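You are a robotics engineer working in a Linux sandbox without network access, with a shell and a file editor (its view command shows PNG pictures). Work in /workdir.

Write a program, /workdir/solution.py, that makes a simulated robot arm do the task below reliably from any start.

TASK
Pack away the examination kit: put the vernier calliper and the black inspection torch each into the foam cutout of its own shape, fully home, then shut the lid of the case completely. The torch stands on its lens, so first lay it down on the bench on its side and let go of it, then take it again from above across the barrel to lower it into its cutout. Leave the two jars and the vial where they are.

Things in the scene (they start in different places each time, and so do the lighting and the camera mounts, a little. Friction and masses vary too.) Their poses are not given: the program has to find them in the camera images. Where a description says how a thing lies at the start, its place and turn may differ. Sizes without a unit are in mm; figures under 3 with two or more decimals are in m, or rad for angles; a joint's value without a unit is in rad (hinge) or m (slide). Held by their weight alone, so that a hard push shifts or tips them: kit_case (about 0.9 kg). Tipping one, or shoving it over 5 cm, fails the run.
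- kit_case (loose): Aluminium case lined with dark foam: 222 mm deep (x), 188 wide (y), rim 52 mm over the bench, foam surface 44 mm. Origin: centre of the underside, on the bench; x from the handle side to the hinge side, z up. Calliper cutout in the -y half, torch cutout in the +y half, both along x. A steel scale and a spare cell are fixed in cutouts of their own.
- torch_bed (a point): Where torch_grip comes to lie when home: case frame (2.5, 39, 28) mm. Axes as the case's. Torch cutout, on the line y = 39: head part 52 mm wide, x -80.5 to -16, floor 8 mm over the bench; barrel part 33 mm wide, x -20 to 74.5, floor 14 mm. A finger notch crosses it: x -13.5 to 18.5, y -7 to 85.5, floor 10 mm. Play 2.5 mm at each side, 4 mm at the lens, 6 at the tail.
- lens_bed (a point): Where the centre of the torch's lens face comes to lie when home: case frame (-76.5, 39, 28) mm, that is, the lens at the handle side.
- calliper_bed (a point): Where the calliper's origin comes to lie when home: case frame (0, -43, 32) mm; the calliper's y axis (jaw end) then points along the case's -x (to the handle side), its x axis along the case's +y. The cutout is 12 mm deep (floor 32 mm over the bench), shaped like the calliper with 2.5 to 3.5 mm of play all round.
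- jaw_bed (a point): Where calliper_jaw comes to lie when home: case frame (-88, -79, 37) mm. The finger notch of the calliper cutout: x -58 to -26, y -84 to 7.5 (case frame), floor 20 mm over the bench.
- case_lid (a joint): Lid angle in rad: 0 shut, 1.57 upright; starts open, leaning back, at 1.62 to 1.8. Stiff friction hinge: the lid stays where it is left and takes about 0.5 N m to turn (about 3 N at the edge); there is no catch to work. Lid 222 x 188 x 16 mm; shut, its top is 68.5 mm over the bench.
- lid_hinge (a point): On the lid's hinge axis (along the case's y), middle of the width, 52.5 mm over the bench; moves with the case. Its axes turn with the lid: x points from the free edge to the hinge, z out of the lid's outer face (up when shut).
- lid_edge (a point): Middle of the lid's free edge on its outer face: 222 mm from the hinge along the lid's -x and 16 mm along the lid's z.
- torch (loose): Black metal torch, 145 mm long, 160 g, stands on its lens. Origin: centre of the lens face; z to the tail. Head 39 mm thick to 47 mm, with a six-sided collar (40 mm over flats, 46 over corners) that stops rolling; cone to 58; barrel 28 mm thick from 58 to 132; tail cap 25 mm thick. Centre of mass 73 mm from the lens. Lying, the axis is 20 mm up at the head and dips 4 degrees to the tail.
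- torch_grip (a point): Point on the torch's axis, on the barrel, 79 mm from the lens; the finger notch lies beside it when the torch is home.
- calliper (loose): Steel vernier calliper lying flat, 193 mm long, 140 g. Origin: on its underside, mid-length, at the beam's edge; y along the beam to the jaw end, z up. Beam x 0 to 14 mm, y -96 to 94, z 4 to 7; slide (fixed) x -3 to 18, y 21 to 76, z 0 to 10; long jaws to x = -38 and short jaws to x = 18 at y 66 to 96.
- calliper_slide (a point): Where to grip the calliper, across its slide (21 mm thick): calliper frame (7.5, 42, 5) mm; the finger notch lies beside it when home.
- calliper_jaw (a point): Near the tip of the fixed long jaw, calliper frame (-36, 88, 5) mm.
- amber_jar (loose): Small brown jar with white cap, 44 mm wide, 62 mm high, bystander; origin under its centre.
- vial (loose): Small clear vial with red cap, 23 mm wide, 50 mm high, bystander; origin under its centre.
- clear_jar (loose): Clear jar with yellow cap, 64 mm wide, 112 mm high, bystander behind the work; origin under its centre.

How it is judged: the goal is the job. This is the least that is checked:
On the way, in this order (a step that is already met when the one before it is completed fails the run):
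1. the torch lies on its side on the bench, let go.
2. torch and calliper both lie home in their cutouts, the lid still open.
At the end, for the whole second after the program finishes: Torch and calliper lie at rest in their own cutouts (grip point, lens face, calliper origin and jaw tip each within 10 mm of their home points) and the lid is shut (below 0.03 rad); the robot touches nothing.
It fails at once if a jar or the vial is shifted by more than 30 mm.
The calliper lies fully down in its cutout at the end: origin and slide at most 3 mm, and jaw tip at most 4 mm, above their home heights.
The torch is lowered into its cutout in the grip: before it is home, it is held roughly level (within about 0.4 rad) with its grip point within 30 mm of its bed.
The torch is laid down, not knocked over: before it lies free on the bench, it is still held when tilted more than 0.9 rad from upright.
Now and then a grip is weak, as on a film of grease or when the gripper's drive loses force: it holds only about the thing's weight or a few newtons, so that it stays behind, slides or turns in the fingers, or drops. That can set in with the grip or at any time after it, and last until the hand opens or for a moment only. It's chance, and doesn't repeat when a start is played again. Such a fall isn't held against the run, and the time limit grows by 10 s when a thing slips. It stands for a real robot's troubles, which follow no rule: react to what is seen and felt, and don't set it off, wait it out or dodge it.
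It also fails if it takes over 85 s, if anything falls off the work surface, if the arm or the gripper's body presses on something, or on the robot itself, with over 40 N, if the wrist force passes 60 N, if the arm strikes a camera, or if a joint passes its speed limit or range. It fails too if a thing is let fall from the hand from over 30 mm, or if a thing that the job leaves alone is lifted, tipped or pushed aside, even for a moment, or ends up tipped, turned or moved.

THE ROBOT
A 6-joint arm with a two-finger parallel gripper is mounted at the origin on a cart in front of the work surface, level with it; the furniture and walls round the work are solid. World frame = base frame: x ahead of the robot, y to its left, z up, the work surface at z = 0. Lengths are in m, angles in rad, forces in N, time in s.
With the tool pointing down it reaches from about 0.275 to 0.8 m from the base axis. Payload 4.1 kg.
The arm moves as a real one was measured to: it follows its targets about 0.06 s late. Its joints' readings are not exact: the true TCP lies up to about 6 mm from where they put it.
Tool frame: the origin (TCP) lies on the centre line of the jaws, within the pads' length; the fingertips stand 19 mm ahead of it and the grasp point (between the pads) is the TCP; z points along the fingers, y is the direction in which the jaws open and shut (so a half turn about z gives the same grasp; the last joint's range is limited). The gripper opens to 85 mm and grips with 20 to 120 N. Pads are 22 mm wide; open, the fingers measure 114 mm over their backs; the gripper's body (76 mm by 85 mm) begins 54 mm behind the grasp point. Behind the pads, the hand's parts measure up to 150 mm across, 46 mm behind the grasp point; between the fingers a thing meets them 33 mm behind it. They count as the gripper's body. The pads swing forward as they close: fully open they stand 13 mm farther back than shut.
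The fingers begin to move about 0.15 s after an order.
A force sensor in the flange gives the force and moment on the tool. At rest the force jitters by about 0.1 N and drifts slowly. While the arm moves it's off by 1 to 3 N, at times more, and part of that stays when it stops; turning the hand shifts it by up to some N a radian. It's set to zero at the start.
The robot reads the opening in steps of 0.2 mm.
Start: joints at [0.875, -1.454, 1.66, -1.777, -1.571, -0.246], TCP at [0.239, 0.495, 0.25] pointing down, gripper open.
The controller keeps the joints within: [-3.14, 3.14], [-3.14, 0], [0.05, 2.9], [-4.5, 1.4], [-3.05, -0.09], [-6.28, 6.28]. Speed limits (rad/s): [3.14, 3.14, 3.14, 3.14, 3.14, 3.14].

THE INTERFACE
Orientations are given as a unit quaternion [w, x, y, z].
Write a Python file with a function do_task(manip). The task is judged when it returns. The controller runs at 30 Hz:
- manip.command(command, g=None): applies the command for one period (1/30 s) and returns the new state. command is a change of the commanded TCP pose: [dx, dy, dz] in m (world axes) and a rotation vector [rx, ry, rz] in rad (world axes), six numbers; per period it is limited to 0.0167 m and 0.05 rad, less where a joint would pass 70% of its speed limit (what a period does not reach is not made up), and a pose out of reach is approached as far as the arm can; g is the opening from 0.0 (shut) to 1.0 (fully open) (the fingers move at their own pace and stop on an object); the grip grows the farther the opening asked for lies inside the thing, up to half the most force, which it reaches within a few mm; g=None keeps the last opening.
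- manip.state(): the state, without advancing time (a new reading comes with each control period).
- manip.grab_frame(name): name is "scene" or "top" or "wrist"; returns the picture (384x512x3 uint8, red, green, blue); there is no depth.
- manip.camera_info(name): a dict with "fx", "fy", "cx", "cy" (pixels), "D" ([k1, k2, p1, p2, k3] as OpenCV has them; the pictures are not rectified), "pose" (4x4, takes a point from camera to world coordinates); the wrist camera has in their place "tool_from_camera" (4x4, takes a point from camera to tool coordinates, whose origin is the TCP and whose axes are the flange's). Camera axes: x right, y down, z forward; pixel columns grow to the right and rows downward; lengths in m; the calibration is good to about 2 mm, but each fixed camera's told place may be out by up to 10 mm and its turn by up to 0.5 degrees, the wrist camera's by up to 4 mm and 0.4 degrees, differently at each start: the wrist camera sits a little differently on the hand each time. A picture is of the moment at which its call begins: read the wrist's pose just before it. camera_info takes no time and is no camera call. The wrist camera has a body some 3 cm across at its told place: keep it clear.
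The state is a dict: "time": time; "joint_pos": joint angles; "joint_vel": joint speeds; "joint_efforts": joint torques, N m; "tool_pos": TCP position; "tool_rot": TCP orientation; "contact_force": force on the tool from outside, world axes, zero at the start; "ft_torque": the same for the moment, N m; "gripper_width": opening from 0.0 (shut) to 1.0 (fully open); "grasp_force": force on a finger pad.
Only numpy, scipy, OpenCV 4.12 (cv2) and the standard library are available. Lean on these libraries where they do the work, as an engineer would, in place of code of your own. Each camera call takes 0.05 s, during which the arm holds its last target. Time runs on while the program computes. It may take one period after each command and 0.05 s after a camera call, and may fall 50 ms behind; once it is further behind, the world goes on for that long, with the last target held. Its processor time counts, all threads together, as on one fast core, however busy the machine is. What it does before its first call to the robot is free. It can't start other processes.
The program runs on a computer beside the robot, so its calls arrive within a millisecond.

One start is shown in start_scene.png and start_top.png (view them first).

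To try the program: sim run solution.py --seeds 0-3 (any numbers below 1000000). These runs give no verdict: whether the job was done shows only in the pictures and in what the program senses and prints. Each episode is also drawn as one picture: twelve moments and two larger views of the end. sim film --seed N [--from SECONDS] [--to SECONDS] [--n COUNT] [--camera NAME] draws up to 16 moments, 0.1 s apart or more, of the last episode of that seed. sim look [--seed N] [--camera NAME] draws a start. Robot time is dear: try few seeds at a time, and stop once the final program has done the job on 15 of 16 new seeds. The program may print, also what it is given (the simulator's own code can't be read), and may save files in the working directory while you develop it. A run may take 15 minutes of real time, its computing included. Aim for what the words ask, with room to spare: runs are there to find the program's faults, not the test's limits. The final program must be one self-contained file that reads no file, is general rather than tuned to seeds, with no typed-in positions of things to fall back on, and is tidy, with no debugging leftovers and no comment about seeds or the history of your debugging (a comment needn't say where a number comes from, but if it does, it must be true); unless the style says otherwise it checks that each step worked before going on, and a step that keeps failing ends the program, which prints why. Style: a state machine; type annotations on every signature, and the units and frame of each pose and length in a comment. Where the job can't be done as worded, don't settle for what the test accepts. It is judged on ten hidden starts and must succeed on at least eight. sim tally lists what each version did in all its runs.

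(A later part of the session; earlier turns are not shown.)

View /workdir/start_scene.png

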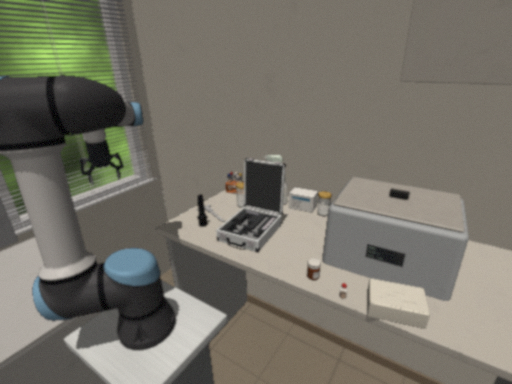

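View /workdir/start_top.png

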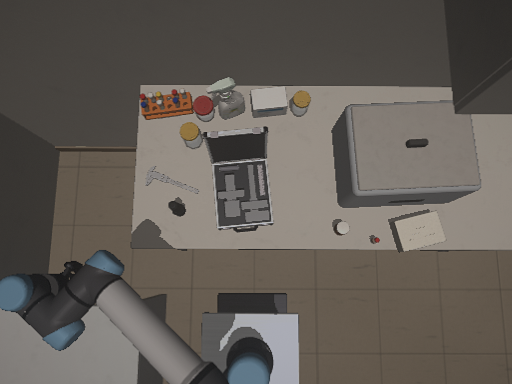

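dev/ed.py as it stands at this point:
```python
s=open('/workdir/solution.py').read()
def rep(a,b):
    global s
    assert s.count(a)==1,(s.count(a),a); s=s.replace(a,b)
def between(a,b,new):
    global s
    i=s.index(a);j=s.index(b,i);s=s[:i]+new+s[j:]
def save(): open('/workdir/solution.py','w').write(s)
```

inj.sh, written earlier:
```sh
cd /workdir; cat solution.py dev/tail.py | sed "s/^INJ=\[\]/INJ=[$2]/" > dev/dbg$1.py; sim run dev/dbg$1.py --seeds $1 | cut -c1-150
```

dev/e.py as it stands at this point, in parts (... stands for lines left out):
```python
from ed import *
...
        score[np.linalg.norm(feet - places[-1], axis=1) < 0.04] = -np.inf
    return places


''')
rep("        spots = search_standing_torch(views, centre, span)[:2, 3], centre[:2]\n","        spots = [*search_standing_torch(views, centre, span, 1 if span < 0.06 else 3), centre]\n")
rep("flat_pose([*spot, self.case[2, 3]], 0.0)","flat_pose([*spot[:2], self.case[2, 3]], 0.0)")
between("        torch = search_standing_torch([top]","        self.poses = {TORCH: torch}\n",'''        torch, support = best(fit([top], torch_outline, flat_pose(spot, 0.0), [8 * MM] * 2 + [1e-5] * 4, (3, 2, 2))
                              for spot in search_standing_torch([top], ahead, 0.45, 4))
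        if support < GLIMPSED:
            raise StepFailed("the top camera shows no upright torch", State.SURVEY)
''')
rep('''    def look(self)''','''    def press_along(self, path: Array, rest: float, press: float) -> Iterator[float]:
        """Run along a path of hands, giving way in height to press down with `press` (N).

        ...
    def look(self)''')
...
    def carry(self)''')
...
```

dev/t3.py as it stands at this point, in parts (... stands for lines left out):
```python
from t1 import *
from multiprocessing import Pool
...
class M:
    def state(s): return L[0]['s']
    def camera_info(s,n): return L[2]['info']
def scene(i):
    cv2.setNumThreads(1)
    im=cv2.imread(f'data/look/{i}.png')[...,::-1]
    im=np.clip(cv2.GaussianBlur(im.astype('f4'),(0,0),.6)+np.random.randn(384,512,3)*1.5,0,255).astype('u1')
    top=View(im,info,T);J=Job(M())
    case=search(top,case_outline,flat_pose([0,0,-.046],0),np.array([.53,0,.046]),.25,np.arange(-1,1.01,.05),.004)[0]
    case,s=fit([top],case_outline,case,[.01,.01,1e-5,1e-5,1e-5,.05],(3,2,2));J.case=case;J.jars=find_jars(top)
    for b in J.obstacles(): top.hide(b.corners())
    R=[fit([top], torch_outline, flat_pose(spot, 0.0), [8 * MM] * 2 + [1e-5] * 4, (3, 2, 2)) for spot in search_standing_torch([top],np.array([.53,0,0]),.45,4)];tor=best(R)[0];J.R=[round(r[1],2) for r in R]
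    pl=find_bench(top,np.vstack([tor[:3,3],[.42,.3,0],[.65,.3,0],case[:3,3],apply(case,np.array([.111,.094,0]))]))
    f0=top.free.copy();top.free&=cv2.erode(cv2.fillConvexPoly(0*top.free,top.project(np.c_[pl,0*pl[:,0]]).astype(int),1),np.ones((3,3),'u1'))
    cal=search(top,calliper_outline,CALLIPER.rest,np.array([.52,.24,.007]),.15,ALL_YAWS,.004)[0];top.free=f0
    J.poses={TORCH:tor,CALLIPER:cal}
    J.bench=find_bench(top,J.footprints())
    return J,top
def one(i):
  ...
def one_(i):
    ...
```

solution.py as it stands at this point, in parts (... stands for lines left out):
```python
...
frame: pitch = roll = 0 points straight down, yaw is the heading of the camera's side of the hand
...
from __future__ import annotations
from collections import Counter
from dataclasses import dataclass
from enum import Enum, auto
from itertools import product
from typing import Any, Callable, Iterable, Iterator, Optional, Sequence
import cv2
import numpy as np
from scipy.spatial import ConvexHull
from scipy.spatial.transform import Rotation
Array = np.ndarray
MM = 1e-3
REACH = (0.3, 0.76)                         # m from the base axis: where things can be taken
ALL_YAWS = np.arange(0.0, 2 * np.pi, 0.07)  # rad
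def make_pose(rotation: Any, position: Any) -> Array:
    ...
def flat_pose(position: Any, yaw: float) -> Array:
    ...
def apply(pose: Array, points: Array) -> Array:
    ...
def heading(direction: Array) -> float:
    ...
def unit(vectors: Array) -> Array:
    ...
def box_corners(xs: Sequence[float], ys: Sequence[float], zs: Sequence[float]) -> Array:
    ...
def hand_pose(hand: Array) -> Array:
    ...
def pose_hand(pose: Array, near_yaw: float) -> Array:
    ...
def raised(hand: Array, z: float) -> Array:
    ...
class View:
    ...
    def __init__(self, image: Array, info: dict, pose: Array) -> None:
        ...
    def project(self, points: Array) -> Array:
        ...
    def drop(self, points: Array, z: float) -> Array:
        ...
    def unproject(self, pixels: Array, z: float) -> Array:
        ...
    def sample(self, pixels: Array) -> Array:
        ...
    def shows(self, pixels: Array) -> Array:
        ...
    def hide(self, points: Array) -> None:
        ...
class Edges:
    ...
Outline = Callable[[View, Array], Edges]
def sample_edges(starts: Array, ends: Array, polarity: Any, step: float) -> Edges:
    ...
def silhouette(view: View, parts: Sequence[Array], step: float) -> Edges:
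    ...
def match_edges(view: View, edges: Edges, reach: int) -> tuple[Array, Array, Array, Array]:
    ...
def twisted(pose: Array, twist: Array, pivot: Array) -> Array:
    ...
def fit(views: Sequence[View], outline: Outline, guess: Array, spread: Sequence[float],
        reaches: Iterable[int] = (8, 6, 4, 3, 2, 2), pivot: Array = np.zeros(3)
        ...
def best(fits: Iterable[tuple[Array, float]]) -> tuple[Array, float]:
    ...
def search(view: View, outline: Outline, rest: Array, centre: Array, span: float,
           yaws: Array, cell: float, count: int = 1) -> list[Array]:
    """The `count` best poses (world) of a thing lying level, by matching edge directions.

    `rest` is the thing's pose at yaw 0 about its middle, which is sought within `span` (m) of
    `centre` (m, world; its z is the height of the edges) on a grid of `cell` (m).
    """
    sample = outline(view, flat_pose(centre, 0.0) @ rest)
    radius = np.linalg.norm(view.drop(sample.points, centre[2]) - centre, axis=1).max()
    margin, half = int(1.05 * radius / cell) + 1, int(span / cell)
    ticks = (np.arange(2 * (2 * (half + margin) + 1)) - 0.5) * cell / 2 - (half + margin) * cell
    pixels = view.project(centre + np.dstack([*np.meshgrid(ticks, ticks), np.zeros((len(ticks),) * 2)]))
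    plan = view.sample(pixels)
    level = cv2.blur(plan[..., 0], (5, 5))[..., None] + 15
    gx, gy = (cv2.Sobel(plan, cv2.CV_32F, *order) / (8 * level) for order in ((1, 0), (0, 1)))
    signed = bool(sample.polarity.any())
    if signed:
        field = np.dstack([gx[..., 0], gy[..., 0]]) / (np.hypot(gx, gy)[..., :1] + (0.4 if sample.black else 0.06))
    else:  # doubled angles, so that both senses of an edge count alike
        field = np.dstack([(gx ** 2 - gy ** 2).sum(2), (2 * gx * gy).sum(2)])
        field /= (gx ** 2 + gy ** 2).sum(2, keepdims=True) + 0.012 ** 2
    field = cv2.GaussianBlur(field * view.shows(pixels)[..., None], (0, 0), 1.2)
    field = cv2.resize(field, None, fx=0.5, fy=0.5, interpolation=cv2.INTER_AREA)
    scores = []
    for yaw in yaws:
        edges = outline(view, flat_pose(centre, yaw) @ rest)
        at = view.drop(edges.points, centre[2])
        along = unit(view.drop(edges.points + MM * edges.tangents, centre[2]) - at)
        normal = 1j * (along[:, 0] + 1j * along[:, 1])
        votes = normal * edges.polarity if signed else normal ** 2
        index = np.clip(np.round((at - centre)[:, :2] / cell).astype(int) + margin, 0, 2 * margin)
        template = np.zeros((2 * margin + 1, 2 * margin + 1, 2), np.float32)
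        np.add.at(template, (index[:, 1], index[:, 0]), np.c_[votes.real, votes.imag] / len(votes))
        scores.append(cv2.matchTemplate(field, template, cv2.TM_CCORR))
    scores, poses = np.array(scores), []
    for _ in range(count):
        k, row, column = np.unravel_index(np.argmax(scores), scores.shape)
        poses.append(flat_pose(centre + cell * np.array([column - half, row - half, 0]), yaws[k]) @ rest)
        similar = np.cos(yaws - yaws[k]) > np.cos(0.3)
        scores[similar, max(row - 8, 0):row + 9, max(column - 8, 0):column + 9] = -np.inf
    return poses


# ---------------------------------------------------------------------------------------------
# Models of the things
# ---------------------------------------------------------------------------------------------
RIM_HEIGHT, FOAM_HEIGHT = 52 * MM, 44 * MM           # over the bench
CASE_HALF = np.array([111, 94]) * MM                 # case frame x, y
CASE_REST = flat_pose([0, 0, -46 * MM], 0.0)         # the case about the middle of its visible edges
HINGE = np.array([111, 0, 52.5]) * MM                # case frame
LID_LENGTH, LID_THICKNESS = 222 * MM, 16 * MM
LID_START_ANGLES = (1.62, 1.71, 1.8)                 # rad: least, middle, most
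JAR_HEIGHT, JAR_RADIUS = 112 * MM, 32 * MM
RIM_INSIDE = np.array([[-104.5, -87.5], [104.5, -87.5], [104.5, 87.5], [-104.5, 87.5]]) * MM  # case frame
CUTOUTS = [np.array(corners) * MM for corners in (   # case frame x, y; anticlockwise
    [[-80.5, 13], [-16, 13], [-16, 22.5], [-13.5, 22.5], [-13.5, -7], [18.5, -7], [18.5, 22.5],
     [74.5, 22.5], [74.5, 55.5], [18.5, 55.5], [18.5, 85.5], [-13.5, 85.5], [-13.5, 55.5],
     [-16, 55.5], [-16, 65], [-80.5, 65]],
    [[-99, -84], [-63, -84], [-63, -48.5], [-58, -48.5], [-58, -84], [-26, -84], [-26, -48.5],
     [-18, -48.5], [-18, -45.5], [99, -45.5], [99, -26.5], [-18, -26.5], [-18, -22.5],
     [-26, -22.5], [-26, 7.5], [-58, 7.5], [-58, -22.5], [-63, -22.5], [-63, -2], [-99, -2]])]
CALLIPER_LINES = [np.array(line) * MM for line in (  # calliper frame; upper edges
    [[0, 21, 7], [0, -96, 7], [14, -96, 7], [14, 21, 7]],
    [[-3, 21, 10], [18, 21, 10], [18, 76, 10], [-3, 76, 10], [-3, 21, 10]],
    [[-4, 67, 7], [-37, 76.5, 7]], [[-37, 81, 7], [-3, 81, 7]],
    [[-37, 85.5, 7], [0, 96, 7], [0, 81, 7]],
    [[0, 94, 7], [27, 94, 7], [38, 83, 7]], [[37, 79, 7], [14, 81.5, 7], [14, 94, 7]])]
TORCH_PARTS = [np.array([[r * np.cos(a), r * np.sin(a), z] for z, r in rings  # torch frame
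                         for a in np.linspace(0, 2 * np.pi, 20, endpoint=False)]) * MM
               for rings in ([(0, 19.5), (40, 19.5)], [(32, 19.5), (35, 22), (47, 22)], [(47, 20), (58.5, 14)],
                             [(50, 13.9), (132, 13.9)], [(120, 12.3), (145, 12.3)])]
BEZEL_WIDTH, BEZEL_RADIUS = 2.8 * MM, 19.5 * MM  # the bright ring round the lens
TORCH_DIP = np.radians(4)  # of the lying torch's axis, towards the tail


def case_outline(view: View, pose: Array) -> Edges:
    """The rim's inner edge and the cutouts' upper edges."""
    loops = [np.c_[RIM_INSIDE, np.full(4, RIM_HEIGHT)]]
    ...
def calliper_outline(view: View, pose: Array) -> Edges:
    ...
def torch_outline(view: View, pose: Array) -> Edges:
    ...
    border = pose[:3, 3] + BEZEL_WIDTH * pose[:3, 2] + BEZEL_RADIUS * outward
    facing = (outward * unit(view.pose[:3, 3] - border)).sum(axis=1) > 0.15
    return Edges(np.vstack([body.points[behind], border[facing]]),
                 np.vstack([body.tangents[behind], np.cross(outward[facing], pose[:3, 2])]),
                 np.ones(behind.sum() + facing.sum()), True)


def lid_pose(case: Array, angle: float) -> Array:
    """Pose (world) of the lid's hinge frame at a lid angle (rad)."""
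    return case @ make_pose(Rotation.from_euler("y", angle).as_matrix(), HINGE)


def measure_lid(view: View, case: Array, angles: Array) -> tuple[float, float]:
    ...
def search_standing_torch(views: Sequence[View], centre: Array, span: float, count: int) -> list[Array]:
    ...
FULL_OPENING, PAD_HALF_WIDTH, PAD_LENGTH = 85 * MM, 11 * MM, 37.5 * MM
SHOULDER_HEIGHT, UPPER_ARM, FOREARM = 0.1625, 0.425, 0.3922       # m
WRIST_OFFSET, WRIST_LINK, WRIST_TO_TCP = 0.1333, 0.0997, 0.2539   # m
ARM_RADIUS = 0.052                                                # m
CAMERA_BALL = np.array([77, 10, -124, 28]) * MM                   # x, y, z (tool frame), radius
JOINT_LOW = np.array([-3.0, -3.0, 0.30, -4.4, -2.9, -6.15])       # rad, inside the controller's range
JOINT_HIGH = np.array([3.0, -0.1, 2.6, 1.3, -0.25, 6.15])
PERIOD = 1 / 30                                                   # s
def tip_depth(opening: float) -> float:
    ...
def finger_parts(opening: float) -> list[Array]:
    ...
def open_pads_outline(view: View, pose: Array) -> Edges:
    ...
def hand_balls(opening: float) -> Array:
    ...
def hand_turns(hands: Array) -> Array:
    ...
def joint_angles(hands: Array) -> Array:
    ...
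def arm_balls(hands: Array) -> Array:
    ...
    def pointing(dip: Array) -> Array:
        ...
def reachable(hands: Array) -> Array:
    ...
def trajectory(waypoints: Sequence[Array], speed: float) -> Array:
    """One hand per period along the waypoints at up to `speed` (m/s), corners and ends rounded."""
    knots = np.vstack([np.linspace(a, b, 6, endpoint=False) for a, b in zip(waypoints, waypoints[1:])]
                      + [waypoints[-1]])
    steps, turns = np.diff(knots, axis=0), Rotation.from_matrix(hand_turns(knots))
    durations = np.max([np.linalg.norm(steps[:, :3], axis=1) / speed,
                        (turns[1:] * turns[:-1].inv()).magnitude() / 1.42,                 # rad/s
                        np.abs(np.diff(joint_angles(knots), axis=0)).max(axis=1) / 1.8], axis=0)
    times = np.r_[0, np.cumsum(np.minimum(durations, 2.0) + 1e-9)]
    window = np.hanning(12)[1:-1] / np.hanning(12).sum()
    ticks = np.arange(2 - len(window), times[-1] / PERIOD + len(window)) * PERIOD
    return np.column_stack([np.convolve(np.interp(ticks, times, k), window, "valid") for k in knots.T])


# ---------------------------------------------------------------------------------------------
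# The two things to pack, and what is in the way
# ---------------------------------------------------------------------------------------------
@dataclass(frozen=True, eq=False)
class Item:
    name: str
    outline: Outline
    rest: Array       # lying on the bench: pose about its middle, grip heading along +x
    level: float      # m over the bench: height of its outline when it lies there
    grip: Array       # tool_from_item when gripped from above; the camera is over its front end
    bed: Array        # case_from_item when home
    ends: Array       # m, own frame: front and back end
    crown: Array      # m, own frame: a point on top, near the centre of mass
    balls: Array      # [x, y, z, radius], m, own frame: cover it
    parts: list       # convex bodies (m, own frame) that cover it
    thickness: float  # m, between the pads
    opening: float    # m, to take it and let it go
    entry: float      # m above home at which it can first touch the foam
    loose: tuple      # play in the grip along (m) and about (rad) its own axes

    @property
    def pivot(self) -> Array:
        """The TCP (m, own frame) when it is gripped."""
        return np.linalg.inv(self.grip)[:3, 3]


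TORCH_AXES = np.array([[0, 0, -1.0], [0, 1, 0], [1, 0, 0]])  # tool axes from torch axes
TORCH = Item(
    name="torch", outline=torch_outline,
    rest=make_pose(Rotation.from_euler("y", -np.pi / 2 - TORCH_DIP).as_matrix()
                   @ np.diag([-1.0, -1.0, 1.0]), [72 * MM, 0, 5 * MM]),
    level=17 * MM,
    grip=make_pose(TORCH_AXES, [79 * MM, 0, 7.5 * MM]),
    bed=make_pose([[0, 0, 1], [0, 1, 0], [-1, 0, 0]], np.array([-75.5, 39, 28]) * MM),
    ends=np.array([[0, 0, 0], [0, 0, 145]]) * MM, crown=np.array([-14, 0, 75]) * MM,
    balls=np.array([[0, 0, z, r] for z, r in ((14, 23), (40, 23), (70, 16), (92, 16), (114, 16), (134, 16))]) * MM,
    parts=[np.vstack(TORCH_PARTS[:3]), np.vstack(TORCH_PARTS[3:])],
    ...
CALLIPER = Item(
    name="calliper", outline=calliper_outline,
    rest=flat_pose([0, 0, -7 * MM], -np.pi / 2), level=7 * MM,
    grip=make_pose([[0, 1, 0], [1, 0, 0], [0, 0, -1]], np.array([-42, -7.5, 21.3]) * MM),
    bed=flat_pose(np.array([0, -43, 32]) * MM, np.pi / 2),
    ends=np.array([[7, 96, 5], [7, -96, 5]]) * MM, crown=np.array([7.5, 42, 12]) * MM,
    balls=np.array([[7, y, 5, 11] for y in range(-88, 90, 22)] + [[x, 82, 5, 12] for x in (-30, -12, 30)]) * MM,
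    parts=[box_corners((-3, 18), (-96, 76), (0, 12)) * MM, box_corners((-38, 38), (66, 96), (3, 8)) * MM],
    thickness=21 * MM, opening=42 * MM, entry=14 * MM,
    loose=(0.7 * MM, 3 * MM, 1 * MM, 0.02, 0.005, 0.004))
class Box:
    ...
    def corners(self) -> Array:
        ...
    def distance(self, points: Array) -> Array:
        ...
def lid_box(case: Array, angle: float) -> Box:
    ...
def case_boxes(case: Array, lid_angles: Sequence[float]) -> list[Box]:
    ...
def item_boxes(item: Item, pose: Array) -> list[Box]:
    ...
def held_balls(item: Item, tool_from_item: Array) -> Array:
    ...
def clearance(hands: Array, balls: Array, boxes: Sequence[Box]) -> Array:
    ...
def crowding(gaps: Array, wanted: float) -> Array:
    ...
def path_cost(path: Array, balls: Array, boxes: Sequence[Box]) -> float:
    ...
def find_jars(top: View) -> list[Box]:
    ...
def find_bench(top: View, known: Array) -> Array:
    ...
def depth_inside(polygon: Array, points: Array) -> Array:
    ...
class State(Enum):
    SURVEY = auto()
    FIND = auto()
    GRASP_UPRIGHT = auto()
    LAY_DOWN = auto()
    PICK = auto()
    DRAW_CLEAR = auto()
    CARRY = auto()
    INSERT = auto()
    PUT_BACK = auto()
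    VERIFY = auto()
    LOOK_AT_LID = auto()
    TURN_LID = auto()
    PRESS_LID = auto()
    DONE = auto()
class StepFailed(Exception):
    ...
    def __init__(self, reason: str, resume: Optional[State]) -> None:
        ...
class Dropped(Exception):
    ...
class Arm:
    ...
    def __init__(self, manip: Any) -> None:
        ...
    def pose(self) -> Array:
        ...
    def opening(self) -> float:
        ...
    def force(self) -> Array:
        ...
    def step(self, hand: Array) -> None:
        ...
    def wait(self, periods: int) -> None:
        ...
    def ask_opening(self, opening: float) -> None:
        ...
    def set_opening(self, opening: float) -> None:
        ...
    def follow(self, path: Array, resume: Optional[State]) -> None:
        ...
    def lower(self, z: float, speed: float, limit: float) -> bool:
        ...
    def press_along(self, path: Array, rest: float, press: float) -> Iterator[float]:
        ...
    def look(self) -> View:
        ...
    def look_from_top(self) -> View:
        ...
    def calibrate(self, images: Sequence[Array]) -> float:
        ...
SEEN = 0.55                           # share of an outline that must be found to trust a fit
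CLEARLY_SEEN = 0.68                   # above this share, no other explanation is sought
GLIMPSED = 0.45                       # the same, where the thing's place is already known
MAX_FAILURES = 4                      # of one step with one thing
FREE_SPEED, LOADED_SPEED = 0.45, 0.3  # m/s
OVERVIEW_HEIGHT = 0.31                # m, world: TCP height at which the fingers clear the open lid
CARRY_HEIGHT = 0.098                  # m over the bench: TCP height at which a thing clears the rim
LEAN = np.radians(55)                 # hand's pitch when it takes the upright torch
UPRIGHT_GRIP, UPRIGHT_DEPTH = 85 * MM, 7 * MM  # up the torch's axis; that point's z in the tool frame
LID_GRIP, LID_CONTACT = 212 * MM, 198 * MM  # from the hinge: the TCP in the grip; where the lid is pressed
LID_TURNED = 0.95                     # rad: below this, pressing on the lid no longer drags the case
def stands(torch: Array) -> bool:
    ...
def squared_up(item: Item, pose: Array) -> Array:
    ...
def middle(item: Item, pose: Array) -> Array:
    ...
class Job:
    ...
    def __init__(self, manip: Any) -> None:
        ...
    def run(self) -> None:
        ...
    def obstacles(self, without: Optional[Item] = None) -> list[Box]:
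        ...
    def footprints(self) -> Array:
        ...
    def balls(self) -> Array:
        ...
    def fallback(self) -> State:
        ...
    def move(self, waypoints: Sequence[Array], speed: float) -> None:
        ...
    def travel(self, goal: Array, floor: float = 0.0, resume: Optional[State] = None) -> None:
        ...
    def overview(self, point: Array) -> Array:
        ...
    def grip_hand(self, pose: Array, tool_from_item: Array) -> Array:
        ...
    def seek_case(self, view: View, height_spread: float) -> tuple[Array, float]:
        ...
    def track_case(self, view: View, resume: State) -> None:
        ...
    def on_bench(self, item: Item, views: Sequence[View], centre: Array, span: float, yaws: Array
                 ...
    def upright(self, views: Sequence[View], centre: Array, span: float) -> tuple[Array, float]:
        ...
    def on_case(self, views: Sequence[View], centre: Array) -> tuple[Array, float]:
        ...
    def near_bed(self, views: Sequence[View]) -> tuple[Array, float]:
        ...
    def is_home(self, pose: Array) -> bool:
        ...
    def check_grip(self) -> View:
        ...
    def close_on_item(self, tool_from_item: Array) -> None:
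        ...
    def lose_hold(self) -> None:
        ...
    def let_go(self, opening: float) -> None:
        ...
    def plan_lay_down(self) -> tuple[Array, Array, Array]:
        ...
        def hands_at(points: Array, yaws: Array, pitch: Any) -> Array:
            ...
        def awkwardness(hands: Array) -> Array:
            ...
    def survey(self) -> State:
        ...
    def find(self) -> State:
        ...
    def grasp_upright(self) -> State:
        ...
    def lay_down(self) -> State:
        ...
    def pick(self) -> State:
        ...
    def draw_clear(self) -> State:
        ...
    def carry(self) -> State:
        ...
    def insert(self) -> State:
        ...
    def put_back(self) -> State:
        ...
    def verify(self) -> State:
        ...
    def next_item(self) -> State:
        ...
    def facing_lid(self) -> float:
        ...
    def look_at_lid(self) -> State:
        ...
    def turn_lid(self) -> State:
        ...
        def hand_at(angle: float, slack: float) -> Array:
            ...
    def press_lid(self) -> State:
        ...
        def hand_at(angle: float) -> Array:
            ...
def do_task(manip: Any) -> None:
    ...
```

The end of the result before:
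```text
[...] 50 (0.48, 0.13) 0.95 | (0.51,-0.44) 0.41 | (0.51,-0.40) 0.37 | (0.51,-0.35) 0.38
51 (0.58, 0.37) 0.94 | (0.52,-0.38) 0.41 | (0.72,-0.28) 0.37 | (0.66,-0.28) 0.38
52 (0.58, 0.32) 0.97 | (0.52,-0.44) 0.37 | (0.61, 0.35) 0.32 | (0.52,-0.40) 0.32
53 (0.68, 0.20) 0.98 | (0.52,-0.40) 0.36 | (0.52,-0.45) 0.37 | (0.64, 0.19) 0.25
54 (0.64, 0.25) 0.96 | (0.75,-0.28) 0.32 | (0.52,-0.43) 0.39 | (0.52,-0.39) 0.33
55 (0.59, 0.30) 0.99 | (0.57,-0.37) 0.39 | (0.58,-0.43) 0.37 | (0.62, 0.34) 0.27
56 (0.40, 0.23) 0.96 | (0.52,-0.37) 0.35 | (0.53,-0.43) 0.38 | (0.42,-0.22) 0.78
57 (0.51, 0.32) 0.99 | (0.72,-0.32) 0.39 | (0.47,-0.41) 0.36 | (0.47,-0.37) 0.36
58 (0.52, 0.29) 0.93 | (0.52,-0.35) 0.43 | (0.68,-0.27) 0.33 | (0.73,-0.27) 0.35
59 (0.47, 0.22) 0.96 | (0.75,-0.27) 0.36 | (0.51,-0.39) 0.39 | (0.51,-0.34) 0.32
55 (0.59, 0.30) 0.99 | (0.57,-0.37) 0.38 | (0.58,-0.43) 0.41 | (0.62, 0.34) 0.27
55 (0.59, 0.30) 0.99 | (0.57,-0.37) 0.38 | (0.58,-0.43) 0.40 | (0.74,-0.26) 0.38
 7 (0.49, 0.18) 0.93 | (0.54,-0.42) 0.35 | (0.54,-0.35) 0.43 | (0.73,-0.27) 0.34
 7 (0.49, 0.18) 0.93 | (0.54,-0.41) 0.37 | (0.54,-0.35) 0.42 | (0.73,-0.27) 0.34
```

```bash
cd /workdir && cat > dev/e.py <<'E'
from ed import *
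between("        torch, support = best(fit([top], torch_outline","        self.poses = {TORCH: torch}\n",
'''        for spot in search_standing_torch([top], ahead, 0.45, 4):
            torch, support = fit([top], distant_torch_outline, flat_pose(spot, 0.0),
                                 [8 * MM] * 2 + [1e-5] * 4, (3, 2, 2))
            if support > CLEARLY_SEEN:
                break
        else:
            raise StepFailed("the top camera shows no upright torch", State.SURVEY)
''')
rep('''def lid_pose(case''','''def distant_torch_outline(view: View, pose: Array) -> Edges:
    """The silhouette of head and barrel alone, for pictures too coarse to show more."""
    return silhouette(view, [apply(pose, part) for part in TORCH_HULLS], 3 * MM)


def lid_pose(case''')
rep('''BEZEL_WIDTH, BEZEL_RADIUS =''','''TORCH_HULLS = [np.vstack(TORCH_PARTS[:3]), np.vstack(TORCH_PARTS[3:])]  # head, barrel
BEZEL_WIDTH, BEZEL_RADIUS =''')
rep("parts=[np.vstack(TORCH_PARTS[:3]), np.vstack(TORCH_PARTS[3:])],","parts=TORCH_HULLS,")
save()
E
python3 dev/e.py; sed -i 's/fit(\[top\], torch_outline/fit([top], distant_torch_outline/' dev/t3.py; OMP_NUM_THREADS=1 python3 dev/t3.py | sort -n | cut -c1-110
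```

```bash
cd /workdir && sh dev/inj.sh 5 "('carry','torch',0.9,0.4,34),('carry','calliper',1.3,0.4,27)"
```

```text
0 t0.32 self 36 az 125 [0.59 0.33] jars 2 yaw 4.3 -> 4.3 dur 1.6 clear 62 28 cal 145 [ 0.  -1.   2.1 -3.2 -0.7
1 t0.36 self 73 az 111 [0.46 0.36] jars 2 yaw 2.9 -> 3.4 dur 1.6 clear 65 41 cal 17 [ 0.7 -1.   2.2 -3.4 -2.3 
2 t0.36 self 103 az 179 [0.49 0.31] jars 2 yaw 2.3 -> 2.2 dur 1.6 clear 83 41 cal 50 [ 0.7 -1.   1.9 -2.5 -2.5
3 t0.39 self 72 az 106 [0.51 0.35] jars 2 yaw 2.9 -> 3.1 dur 1.6 clear 64 41 cal 129 [ 0.7 -1.   2.1 -3.4 -2.3
4 t0.40 self 74 az 92 [0.59 0.29] jars 2 yaw 3.1 -> 3.1 dur 1.7 clear 59 39 cal 131 [ 0.4 -1.   2.1 -3.6 -1.9 
5 t0.44 self 78 az 124 [0.48 0.32] jars 2 yaw 2.7 -> 2.8 dur 1.6 clear 70 50 cal 71 [ 0.7 -1.   2.1 -3.2 -2.4 
6 t0.42 self 33 az 170 [0.43 0.23] jars 2 yaw 2.3 -> 4.6 dur 2.5 clear 79 25 cal 28 [ 0.7 -1.2  2.2 -2.7 -2.5 
7 t0.49 self 88 az 146 [0.5  0.18] jars 2 yaw 2.3 -> 2.5 dur 1.6 clear 72 34 cal 7 [ 0.5 -1.1  2.2 -3.  -2.5 -
8 t0.49 self 80 az 130 [0.51 0.24] jars 2 yaw 2.5 -> 2.5 dur 1.6 clear 64 43 cal 129 [ 0.6 -1.1  2.2 -3.1 -2.4
9 t0.45 self 93 az 157 [0.47 0.21] jars 2 yaw 2.3 -> 2.2 dur 1.6 clear 85 75 cal 95 [ 0.6 -1.1  2.2 -2.8 -2.5 
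10 t0.45 self 73 az 111 [0.54 0.27] jars 2 yaw 2.7 -> 3.1 dur 1.6 clear 65 45 cal 86 [ 0.5 -1.   2.1 -3.3 -2.3
11 t0.44 self 102 az 177 [0.56 0.21] jars 2 yaw 2.1 -> 2.5 dur 1.6 clear 61 -10 cal 83 [ 0.5 -1.   1.9 -2.5 -2
12 t0.54 self 83 az 135 [0.53 0.15] jars 2 yaw 2.3 -> 2.8 dur 1.6 clear 75 42 cal 13 [ 0.4 -1.1  2.2 -3.1 -2.5
13 t0.39 self 39 az 123 [0.66 0.22] jars 2 yaw 4.1 -> 4.0 dur 1.6 clear 45 31 cal 68 [-0.2 -1.   2.  -3.1 -0.7
14 t0.36 self 42 az 161 [0.54 0.31] jars 2 yaw 4.5 -> 5.2 dur 1.7 clear 49 23 cal 120 [-0.1 -1.1  2.1 -2.8 -0.
15 t0.44 self 123 az 150 [0.53 0.29] jars 2 yaw 1.9 -> 0.7 dur 1.9 clear 72 31 cal 57 [ 0.6 -0.9  1.6 -1.8 -2.
16 t0.39 self 81 az 131 [0.52 0.25] jars 2 yaw 2.5 -> 2.5 dur 1.6 clear 73 62 cal 141 [ 0.6 -1.   2.1 -3.1 -2.
17 t0.46 self 72 az 107 [0.55 0.24] jars 2 yaw 2.7 -> 3.1 dur 1.6 clear 61 21 cal 105 [ 0.5 -1.   2.1 -3.4 -2.
18 t0.38 self 87 az 144 [0.52 0.18] jars 2 yaw 2.3 -> 2.8 dur 1.6 clear 62 33 cal 46 [ 0.5 -1.1  2.1 -3.  -2.5
19 t0.33 self 86 az 148 [0.45 0.29] jars 2 yaw 2.5 -> 3.4 dur 1.8 clear 59 38 cal 31 [ 0.7 -1.1  2.1 -2.9 -2.5
20 t0.47 self 130 az 183 [0.41 0.19] jars 2 yaw 1.7 -> 1.6 dur 1.6 clear 85 44 cal 57 [ 0.6 -1.2  1.9 -1.8 -2.
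21 t0.42 self 72 az 107 [0.55 0.39] jars 2 yaw 2.9 -> 2.8 dur 1.6 clear 64 64 cal 117 [ 0.7 -0.9  1.9 -3.3 -2.
22 t0.51 self 92 az 156 [0.49 0.21] jars 2 yaw 2.3 -> 3.1 dur 1.7 clear 84 40 cal 104 [ 0.6 -1.1  2.1 -2.8 -2.
23 t0.43 self 50 az 167 [0.56 0.28] jars 2 yaw 4.5 -> 4.0 dur 1.6 clear 43 40 cal 24 [-0.1 -1.1  2.1 -2.7 -0.6
24 t0.37 self 72 az 96 [0.65 0.28] jars 2 yaw 2.9 -> 2.8 dur 1.6 clear 64 53 cal 116 [ 0.4 -0.9  1.9 -3.4 -2.1
25 t0.29 self 40 az 118 [0.62 0.25] jars 2 yaw 4.1 -> 4.0 dur 1.6 clear 61 -15 cal 72 [-0.1 -1.   2.1 -3.3 -0.
26 t0.40 self 39 az 183 [0.47 0.33] jars 2 yaw 4.7 -> 4.3 dur 1.6 clear 45 31 cal 35 [-0.  -1.2  2.2 -2.5 -0.6
27 t0.39 self 33 az 183 [0.44 0.34] jars 2 yaw 4.9 -> 4.6 dur 1.6 clear 45 25 cal 42 [-0.  -1.2  2.1 -2.2 -0.6
28 t0.41 self 77 az 122 [0.5  0.32] jars 2 yaw 2.7 -> 3.1 dur 1.6 clear 66 43 cal 118 [ 0.7 -1.   2.1 -3.2 -2.
29 t0.39 self 40 az 143 [0.59 0.37] jars 2 yaw 4.5 -> 5.2 dur 1.7 clear 31 25 cal 40 [ 0.1 -1.   1.9 -2.9 -0.7
30 t0.40 self 71 az 98 [0.62 0.3 ] jars 2 yaw 2.9 -> 2.8 dur 1.6 clear 63 44 cal 115 [ 0.5 -0.9  2.  -3.4 -2.1
31 t0.45 self 39 az 183 [0.5  0.29] jars 2 yaw 4.7 -> 4.3 dur 1.6 clear 61 24 cal 24 [-0.1 -1.2  2.1 -2.3 -0.6
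32 t0.43 self 37 az 90 [0.65 0.25] jars 2 yaw 3.1 -> 4.3 dur 1.9 clear 48 25 cal 124 [ 0.3 -0.9  2.  -3.6 -1.8
33 t0.42 self 36 az 183 [0.52 0.27] jars 2 yaw 4.7 -> 4.3 dur 1.6 clear 34 28 cal 68 [-0.2 -1.2  2.1 -2.2 -0.6
34 t0.41 self 121 az 183 [0.49 0.24] jars 2 yaw 1.9 -> 1.9 dur 1.6 clear 65 39 cal 97 [ 0.6 -1.   1.8 -1.9 -2.
35 t0.48 self 41 az 183 [0.45 0.16] jars 2 yaw 4.7 -> 4.0 dur 1.7 clear 42 33 cal 117 [-0.4 -1.4  2.2 -1.9 -0.
36 t0.53 self 124 az 183 [0.49 0.16] jars 2 yaw 1.7 -> 1.6 dur 1.6 clear 58 48 cal 85 [ 0.5 -1.1  1.8 -1.9 -2.
37 t0.46 self 71 az 104 [0.58 0.22] jars 2 yaw 2.7 -> 2.8 dur 1.6 clear 63 49 cal 138 [ 0.4 -1.   2.1 -3.4 -2.
38 t0.38 self 65 az 107 [0.47 0.32] jars 2 yaw 2.9 -> 5.5 dur 2.6 clear 63 10 cal 26 [ 0.7 -1.   2.2 -3.5 -2.3
39 t0.33 self 128 az 183 [0.47 0.34] jars 2 yaw 1.9 -> 1.6 dur 1.6 clear 85 48 cal 103 [ 0.7 -0.9  1.5 -1.7 -2
40 t0.45 self 126 az 183 [0.47 0.17] jars 2 yaw 1.7 -> 1.6 dur 1.6 clear 68 48 cal 62 [ 0.5 -1.1  1.8 -1.9 -2.
41 t0.40 self 35 az 144 [0.49 0.36] jars 2 yaw 4.5 -> 4.6 dur 1.6 clear 53 26 cal 22 [ 0.  -1.1  2.2 -3.  -0.7
42 t0.50 self 54 az 118 [0.55 0.19] jars 2 yaw 2.5 -> 3.7 dur 1.9 clear 64 17 cal 76 [ 0.4 -1.   2.1 -3.3 -2.4
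43 t0.46 self 100 az 172 [0.46 0.14] jars 2 yaw 2.1 -> 2.5 dur 1.6 clear 87 42 cal 110 [ 0.5 -1.2  2.2 -2.7 -2
44 t0.46 self 73 az 94 [0.63 0.21] jars 2 yaw 2.9 -> 3.4 dur 1.7 clear 57 36 cal 113 [ 0.3 -1.   2.1 -3.6 -2. 
45 t0.38 self 72 az 107 [0.49 0.34] jars 2 yaw 2.9 -> 2.8 dur 1.6 clear 64 45 cal 122 [ 0.7 -1.   2.2 -3.4 -2.
46 t0.29 self 71 az 103 [0.6  0.37] jars 2 yaw 2.9 -> 2.8 dur 1.6 clear 63 45 cal 117 [ 0.6 -0.9  1.9 -3.3 -2.
47 t0.41 self 97 az 166 [0.41 0.32] jars 2 yaw 2.5 -> 2.5 dur 1.6 clear 89 61 cal 39 [ 0.8 -1.1  2.1 -2.7 -2.5
48 t0.37 self 76 az 120 [0.5  0.31] jars 2 yaw 2.7 -> 3.1 dur 1.6 clear 68 58 cal 126 [ 0.7 -1.   2.1 -3.2 -2.
49 t0.40 self 85 az 141 [0.61 0.21] jars 2 yaw 2.3 -> 1.3 dur 1.8 clear 36 28 cal 125 [ 0.5 -0.9  1.9 -2.9 -2.
50 t0.46 self 112 az 183 [0.48 0.14] jars 2 yaw 1.9 -> 1.9 dur 1.6 clear 83 55 cal 58 [ 0.4 -1.2  2.1 -2.3 -2.
51 t0.40 self 37 az 117 [0.58 0.38] jars 2 yaw 4.3 -> 4.3 dur 1.6 clear 64 29 cal 114 [ 0.1 -1.   2.  -3.2 -0.
52 t0.40 self 43 az 183 [0.58 0.32] jars 2 yaw 4.7 -> 5.2 dur 1.6 clear 62 20 cal 112 [-0.  -1.   1.9 -2.4 -0.
53 t0.43 self 52 az 89 [0.68 0.2 ] jars 2 yaw 3.1 -> 3.7 dur 1.8 clear 42 23 cal 67 [ 0.2 -0.9  2.  -3.6 -1.7 
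54 t0.35 self 63 az 90 [0.64 0.25] jars 2 yaw 3.1 -> 5.5 dur 2.5 clear 58 29 cal 70 [ 0.3 -0.9  2.1 -3.6 -1.8 
55 t0.35 self 120 az 148 [0.6 0.3] jars 2 yaw 1.9 -> 0.7 dur 2.0 clear 32 17 cal 75 [ 0.6 -0.8  1.4 -1.8 -2.5 
56 t0.42 self 115 az 183 [0.4  0.23] jars 2 yaw 2.1 -> 2.5 dur 1.6 clear 73 49 cal 83 [ 0.7 -1.2  2.1 -2.2 -2.
57 t0.43 self 71 az 104 [0.51 0.32] jars 2 yaw 2.9 -> 3.1 dur 1.6 clear 63 40 cal 62 [ 0.6 -1.   2.2 -3.5 -2.2
58 t0.47 self 74 az 115 [0.52 0.29] jars 2 yaw 2.7 -> 3.4 dur 1.7 clear 66 32 cal 159 [ 0.6 -1.   2.1 -3.3 -2.
59 t0.41 self 95 az 161 [0.47 0.22] jars 2 yaw 2.3 -> 2.8 dur 1.6 clear 87 41 cal 12 [ 0.6 -1.1  2.1 -2.8 -2.5
```

```text
seed 5: stopped at 84.03 s: the force at the wrist passed 60 N (84.03 s, 12.68 s of it while the program computed)
  peaks (forces smoothed over 0.04 s; joint_speed as a share of its limit): {'wrist_N': 62.15, 'joint_speed': 0.57}
  printed:
    Traceback (most recent call last):
      File "/workdir/dev/dbg5.py", line 1455, in do_task
        try:_J.run()
            ~~~~~~^^
      File "/workdir/dev/dbg5.py", line 864, in run
        state = steps[state]()
      File "/workdir/dev/dbg5.py", line 1419, in g
        return f(self,*a,**k)
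      File "/workdir/dev/dbg5.py", line 1257, in draw_clear
        self.move([raised(arm.hand, hand[2])], 0.08)
        ~~~~~~~~~^^^^^^^^^^^^^^^^^^^^^^^^^^^^^^^^^^^
      File "/workdir/dev/dbg5.py", line 903, in move
        self.arm.follow(trajectory([self.arm.hand, *waypoints], speed), self.fallback())
        ~~~~~~~~~~~~~~~^^^^^^^^^^^^^^^^^^^^^^^^^^^^^^^^^^^^^^^^^^^^^^^^^^^^^^^^^^^^^^^^^
      File "/workdir/dev/dbg5.py", line 751, in follow
        self.step(earlier)
        ~~~~~~~~~^^^^^^^^^
      File "/workdir/dev/dbg5.py", line 1430, in _s
        _step(self,h);s=self.state;_TR.append(np.r_[s['time'],h,s['tool_pos'],s['contact_force'],s['ft_torque'],s['gripper_width']*85,s['grasp_force']
        ~~~~~^^^^^^^^
      File "/workdir/dev/dbg5.py", line 717, in step
        self.state = self.manip.command(np.r_[hand[:3] - self.hand[:3], turn.as_rotvec()], self.order)
                     ~~~~~~~~~~~~~~~~~~^^^^^^^^^^^^^^^^^^^^^^^^^^^^^^^^^^^^^^^^^^^^^^^^^^^^^^^^^^^^^^^
      File "/workdir/dev/dbg5.py", line 1447, in command
        return s.m.command(c,g)
               ~~~~~~~~~~~^^^^^
    Over: ended
    
    During handling of the above exception, another exception occurred:
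    
    Traceback (most recent call last):
      File "/workdir/dev/dbg5.py", line 1456, in do_task
        finally: pickle.dump((_LOG,np.array(_TR)),open(f'data/r_{tag}.pkl','wb'))
                 ~~~~~~~~~~~^^^^^^^^^^^^^^^^^^^^^^^^^^^^^^^^^^^^^^^^^^^^^^^^^^^^^
    OSError: [Errno 27] File too large
    tag 99278
    [0.0] survey
       fit case_out s=0.94 p=[521.8 -95.2  -0. ] d=[-0.3  0.8 -0. ] [-0.    -0.    -0.002]
       fit distant_ s=0.99 p=[486.2 313.4  -0. ] d=[-1.8  1.4 -0. ] [ 0. -0. -0.]
       fit open_pad s=0.97 p=[2.7 1.2 2.2] d=[2.7 1.2 2.2] [-0.     0.     0.004]
       fit case_out s=0.85 p=[523.3 -91.    0.9] d=[-0.5  0.1  0.9] [ 0.    -0.     0.003]
       fit torch_ou s=0.63 p=[481.5 318.    0.8] d=[ 2.   1.3 -0.1] [ 0. -0.  0.]
       fit torch_ou s=0.65 p=[481.7 318.1   0.7] d=[-4.5  4.6 -0.1] [ 0. -0.  0.]
       fit calliper s=0.81 p=[447.4 178.2   1.4] d=[-0.7  1.3  0.6] [-0.     0.     0.001]
       fit calliper s=0.81 p=[447.4 178.2   1.4] d=[-0.7  1.3  0.6] [-0.     0.     0.001]
    [4.2] grasp_upright
       fit torch_ou s=0.72 p=[484.3 318.5   0.5] d=[-7.4  0.4 -0.3] [-0.  0.  0.]
       fit torch_ou s=0.72 p=[483.4 318.9   1. ] d=[1.7 0.8 0.2] [-0.  0. -0.]
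    [8.1] lay_down
       lower to 35.0: False at 35.0
       lower to 22.0: True at 29.7
    [12.3] pick
       fit torch_ou s=0.85 p=[457.5 329.1  22.6] d=[ 0.3  1.1 -1. ] [ 0.007 -0.    -0.   ]
       fit torch_ou s=0.51 p=[444.1 333.6  22.6] d=[0.  1.1 3.8] [ 0.006 -0.     0.   ]
       lower to 24.6: False at 24.6
    15.2 s, PICK: the torch fell from the fingers
    [15.2] find
       fit torch_ou s=0.87 p=[457.1 328.7  22.3] d=[ 0.4 -0.6  2.4] [-0.016  0.     0.   ]
       fit torch_ou s=0.87 p=[457.1 328.7  22.4] d=[ 0.5 -1.8 -0.9] [-0.016  0.     0.   ]
    [17.9] pick
       fit torch_ou s=0.88 p=[457.8 328.3  22.6] d=[0.2 1.3 0.5] [ 0.02 -0.    0.  ]
       fit torch_ou s=0.50 p=[475.7 322.3  22.6] d=[0.2 1.2 0.4] [ 0.018 -0.     0.   ]
       lower to 24.6: False at 24.6
       fit torch_ou s=0.79 p=[457.8 328.   47.6] d=[ 0.  -0.2  0.1] [-0.    -0.001 -0.   ]
    [21.8] carry
       INJECT at 22.7 [ 0.531  0.127  0.099  2.938 -0.036  0.   ]
    23.5 s, CARRY: the torch fell from the fingers
    [23.5] find
       fit torch_ou s=0.83 p=[467.3  29.9  30. ] d=[36.2  5.9 10.1] [-0.051  0.041  0.   ]
       fit torch_ou s=0.84 p=[467.6  30.5  27.1] d=[18.6  4.5 15.9] [-0.048  0.222 -0.   ]
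       fit torch_ou s=0.84 p=[467.3  30.   29.7] d=[39.4  2.5 16.7] [-0.052 -0.157 -0.   ]
       fit torch_ou s=0.84 p=[467.9  30.9  25.2] d=[-1.7  3.   1.5] [-0.046  0.43   0.   ]
       fit torch_ou s=0.83 p=[467.4  29.9  30.3] d=[40.5  0.3 33.7] [-0.054 -0.37  -0.   ]
       fit torch_ou s=0.94 p=[468.3  31.3  23. ] d=[-0.  -4.4 -0.6] [-0.041  0.    -0.   ]
       fit torch_ou s=0.51 p=[609.1   6.8  22.7] d=[ 0.3  0.  -2.3] [-0.01 -0.   -0.  ]
       fit torch_ou s=0.94 p=[468.3  31.3  23. ] d=[-0.  -4.4 -0.6] [-0.041  0.    -0.   ]
       fit torch_ou s=0.53 p=[609.1   7.5  22.5] d=[ 0.5  4.4 -1.9] [ 0.045 -0.    -0.   ]
       fit torch_ou s=0.55 p=[674.9  10.7  22.6] d=[-0.   4.8  4.1] [ 0.056 -0.     0.   ]
    [26.0] pick
       fit torch_ou s=0.88 p=[470.   30.   22.6] d=[ 0.3  2.1 -0.6] [ 0.02 -0.    0.  ]
       fit torch_ou s=0.37 p=[447.8  32.1  23. ] d=[-0.1 -2.7 -0.7] [-0.019 -0.    -0.   ]
    [29.5] draw_clear
       lower to 45.4: True at 51.8
    35.7 s, DRAW_CLEAR: the torch lay too close to something to be taken
    [35.7] find
       fit torch_ou s=0.82 p=[471.4  56.2  32.9] d=[33.4  0.8  8.7] [-0.028  0.057 -0.   ]
       fit torch_ou s=0.87 p=[471.8  55.9  27.7] d=[16.  -0.1  0.9] [-0.03   0.225 -0.   ]
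       fit torch_ou s=0.84 p=[471.4  56.   32.3] d=[37.3  5.1 14.6] [ 0.039 -0.143 -0.   ]
       fit torch_ou s=0.88 p=[472.1  55.8  25.3] d=[-2.3 -0.2  0.3] [-0.032  0.428 -0.   ]
       fit torch_ou s=0.80 p=[471.2  56.1  34.1] d=[37.8  3.1 30.4] [ 0.04 -0.35  0.  ]
       fit torch_ou s=0.89 p=[472.3  55.5  23. ] d=[-0.2  3.9  0.6] [0.038 0.    0.   ]
       fit torch_ou s=0.90 p=[472.3  55.5  23.2] d=[-0.1  3.5 -2.9] [0.038 0.    0.   ]
    [39.1] pick
       fit torch_ou s=0.87 p=[472.9  55.3  22.8] d=[ 0.1 -1.6  0.4] [-0.018  0.    -0.   ]
       fit torch_ou s=0.50 p=[491.6  52.1  22.6] d=[ 0.3 -1.  -1.1] [-0.018  0.     0.   ]
    [42.5] draw_clear
       lower to 45.5: True at 51.7
    48.7 s, DRAW_CLEAR: the torch lay too close to something to be taken
    [48.7] find
       fit torch_ou s=0.81 p=[474.4  81.5  31.7] d=[34.6  6.7  8.4] [0.05  0.053 0.   ]
       fit torch_ou s=0.87 p=[474.9  81.4  26.6] d=[17.   1.2  0.2] [-0.019  0.22   0.   ]
       fit torch_ou s=0.82 p=[474.4  81.5  31.6] d=[37.1  7.4 17.5] [ 0.05  -0.143  0.   ]
       fit torch_ou s=0.89 p=[475.1  81.2  23.7] d=[-1.   1.  -0.8] [-0.021  0.42   0.   ]
       fit torch_ou s=0.78 p=[474.3  81.5  32.9] d=[39.1  5.3 30.6] [ 0.051 -0.352  0.   ]
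       fit torch_ou s=0.88 p=[475.2  81.   22.5] d=[ 0.  -2.5  4.2] [-0.021  0.    -0.   ]
       fit torch_ou s=0.89 p=[475.2  81.1  22.9] d=[ 0.2 -1.  -3.5] [-0.021  0.    -0.   ]
    [52.1] pick
       fit torch_ou s=0.89 p=[475.9  80.7  22.5] d=[ 0.3 -1.7  0.5] [-0.019 -0.     0.   ]
       fit torch_ou s=0.39 p=[454.2  86.1  23. ] d=[-0.   2.1 -1.4] [ 0.019 -0.    -0.   ]
       lower to 24.5: False at 24.5
       fit torch_ou s=0.80 p=[475.9  80.3  47.5] d=[ 0.  -0.3  0.2] [-0.001 -0.002 -0.   ]
    [57.7] carry
    [58.7] insert
       fit torch_ou s=0.74 p=[451.  -46.2  90.4] d=[1.  0.1 0. ] [ 0.    -0.009  0.   ]
       fit case_out s=0.83 p=[524.2 -91.9   0.9] d=[ 1.  -0.8  0.1] [0.    0.    0.001]
       lower to 39.6: False at 39.6
       lower to 33.6: True at 38.4
    [62.3] verify
       fit case_out s=0.88 p=[524.  -91.7   1. ] d=[-0.2  0.1  0. ] [ 0. -0. -0.]
       fit torch_ou s=0.83 p=[452.1 -46.9  26.7] d=[2.3 0.1 0.3] [-0.001 -0.004  0.   ]
    [63.1] pick
       fit calliper s=0.84 p=[446.6 178.5   0.8] d=[-1.  -0.6 -0.2] [ 0.    0.   -0.01]
       lower to 22.1: False at 22.1
       fit calliper s=0.88 p=[446.6 178.5  25.7] d=[ 0.   0.1 -0. ] [-0.    -0.    -0.001]
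    [67.5] carry
       INJECT at 68.8 [ 0.475 -0.011  0.099  4.084 -0.     0.   ]
    69.6 s, CARRY: the calliper fell from the fingers
    [69.6] find
       fit calliper s=0.61 p=[ 550.8 -171.8   24.6] d=[  1.8   5.2 -20.4] [ 0.129  0.082 -0.001]
       fit calliper s=0.53 p=[ 553.  -122.    39.1] d=[-1.8 -5.9  1.9] [ 0.062 -0.032 -0.022]
       fit calliper s=0.52 p=[ 552.6 -168.5   32.8] d=[-1.2 -1.5 -3.7] [ 0.073 -0.009 -0.028]
       fit calliper s=0.62 p=[ 542.2 -170.    29.8] d=[ 0.3  0.8 -6.6] [ 0.042 -0.008 -0.028]
       fit calliper s=0.59 p=[ 549.3 -139.3   37.9] d=[0.2 6.  0.6] [-0.277 -0.025  0.041]
       fit calliper s=0.53 p=[ 572.8 -122.9   26.5] d=[-1.2  3.8 -3.9] [ 0.019  0.036 -0.001]
       fit calliper s=0.51 p=[ 564.6 -170.7   29.5] d=[-2.6  4.6 -0.2] [-0.058  0.103 -0.012]
       fit calliper s=0.57 p=[ 541.8 -168.3   35.5] d=[ 2.1 -1.3  4.9] [0.099 0.059 0.018]
    [72.2] pick
    72.2 s, PICK: there is no clear way to the next pose
    [72.2] find
       fit calliper s=0.53 p=[ 627.8 -105.7   38.9] d=[ 0.5 -1.3 -6.1] [-0.023 -0.136 -0.032]
       fit calliper s=0.67 p=[619.9 -91.2  44.9] d=[-4.6 -2.8  8.3] [-0.024  0.126 -0.033]
       fit calliper s=0.62 p=[623.  -92.1  37.9] d=[-1.9  3.2  1.2] [-0.103  0.13  -0.03 ]
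       fit calliper s=0.51 p=[ 632.7 -106.    24.7] d=[ -4.2  -0.9 -11.5] [ 0.014 -0.098 -0.063]
       fit calliper s=0.54 p=[ 573.6 -122.    20.7] d=[-2.8 11.3 -6.9] [-0.015  0.054  0.008]
    [75.4] pick
    75.4 s, PICK: there is no clear way to the next pose
    [75.4] find
       fit calliper s=0.59 p=[ 522.  -133.3   35. ] d=[ 1.4 -1.2  2.1] [-0.009 -0.     0.002]
       fit calliper s=0.57 p=[ 553.8 -170.    38.7] d=[-2.1 -2.8  2.1] [ 0.079  0.05  -0.05 ]
       fit calliper s=0.51 p=[623.5 -91.6  40.7] d=[-0.1 -2.8  4.1] [0.123 0.134 0.055]
       fit calliper s=0.54 p=[ 556.8 -140.5   33.2] d=[ 0.1 -5.  -0.5] [ 0.074  0.063 -0.05 ]
       fit calliper s=0.54 p=[626.6 -79.8  30.9] d=[-0.3 -2.2 -1.7] [ 0.03   0.137 -0.015]
       fit calliper s=0.72 p=[516.8 -11.2   0.9] d=[-0.8 -1.2 -0.1] [ 0.    -0.    -0.002]
    [78.8] pick
    [80.9] draw_clear
seed 5 drawn, picture: /workdir/pics/film_21_5.png
1 run
```

View /workdir/pics/film_21_5.png

```bash
cd /workdir && sim film --seed 5 --from 68 --to 84 --n 12; sim film --help | head -20; du -sh data
```

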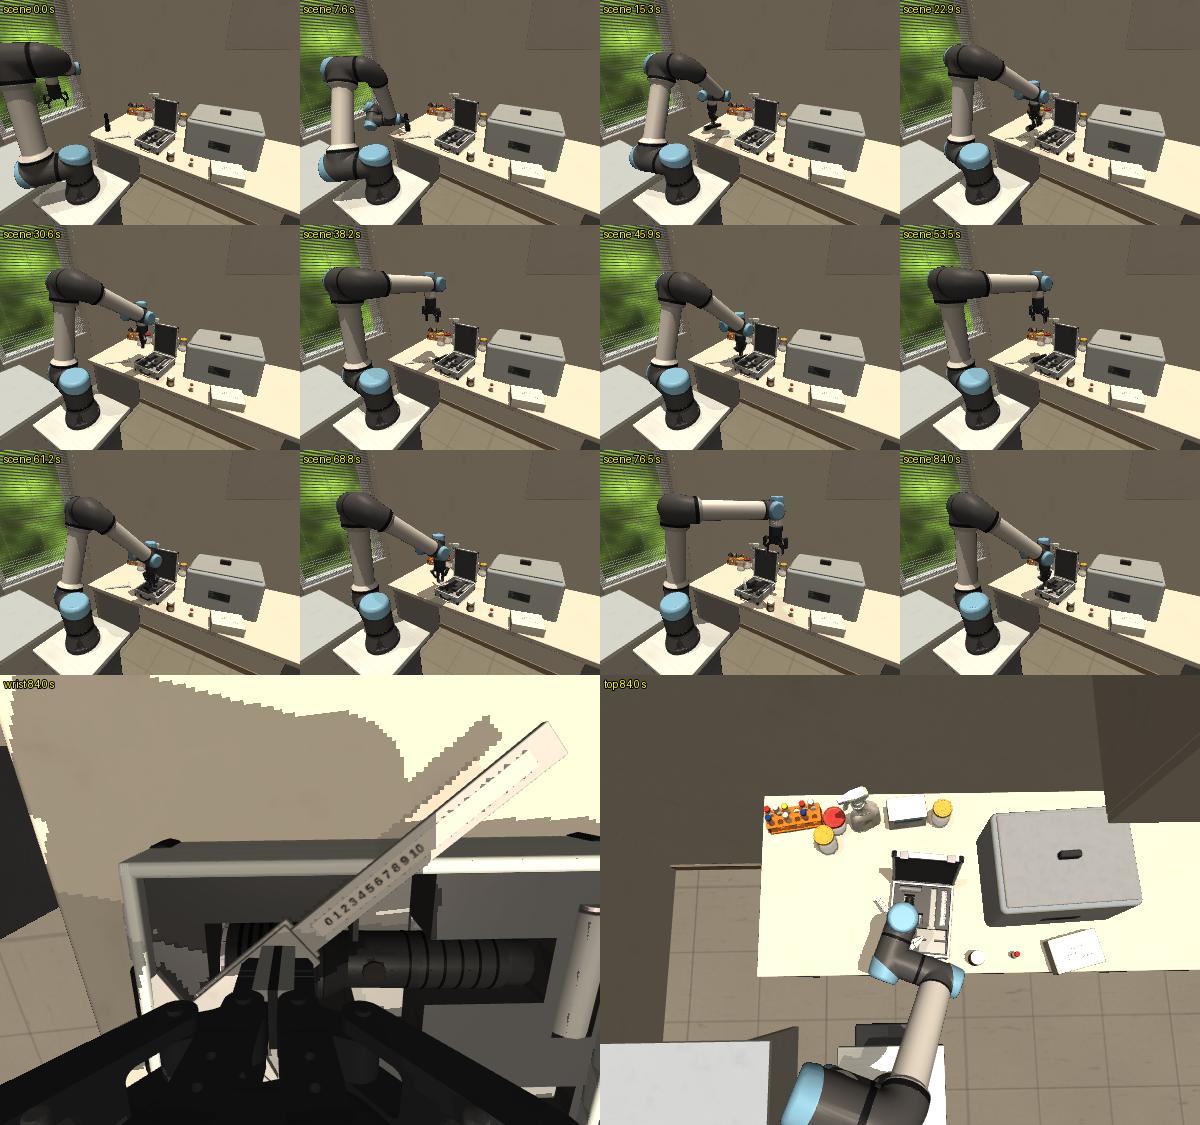

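```text
picture: /workdir/pics/part_2_5.png
usage: sim film [-h] [--seed SEED] [--from START] [--to STOP] [--n N]
                [--camera CAMERA]

options:
  -h, --help       show this help message and exit
  --seed SEED
  --from START
  --to STOP
  --n N
  --camera CAMERA
243M	data
```

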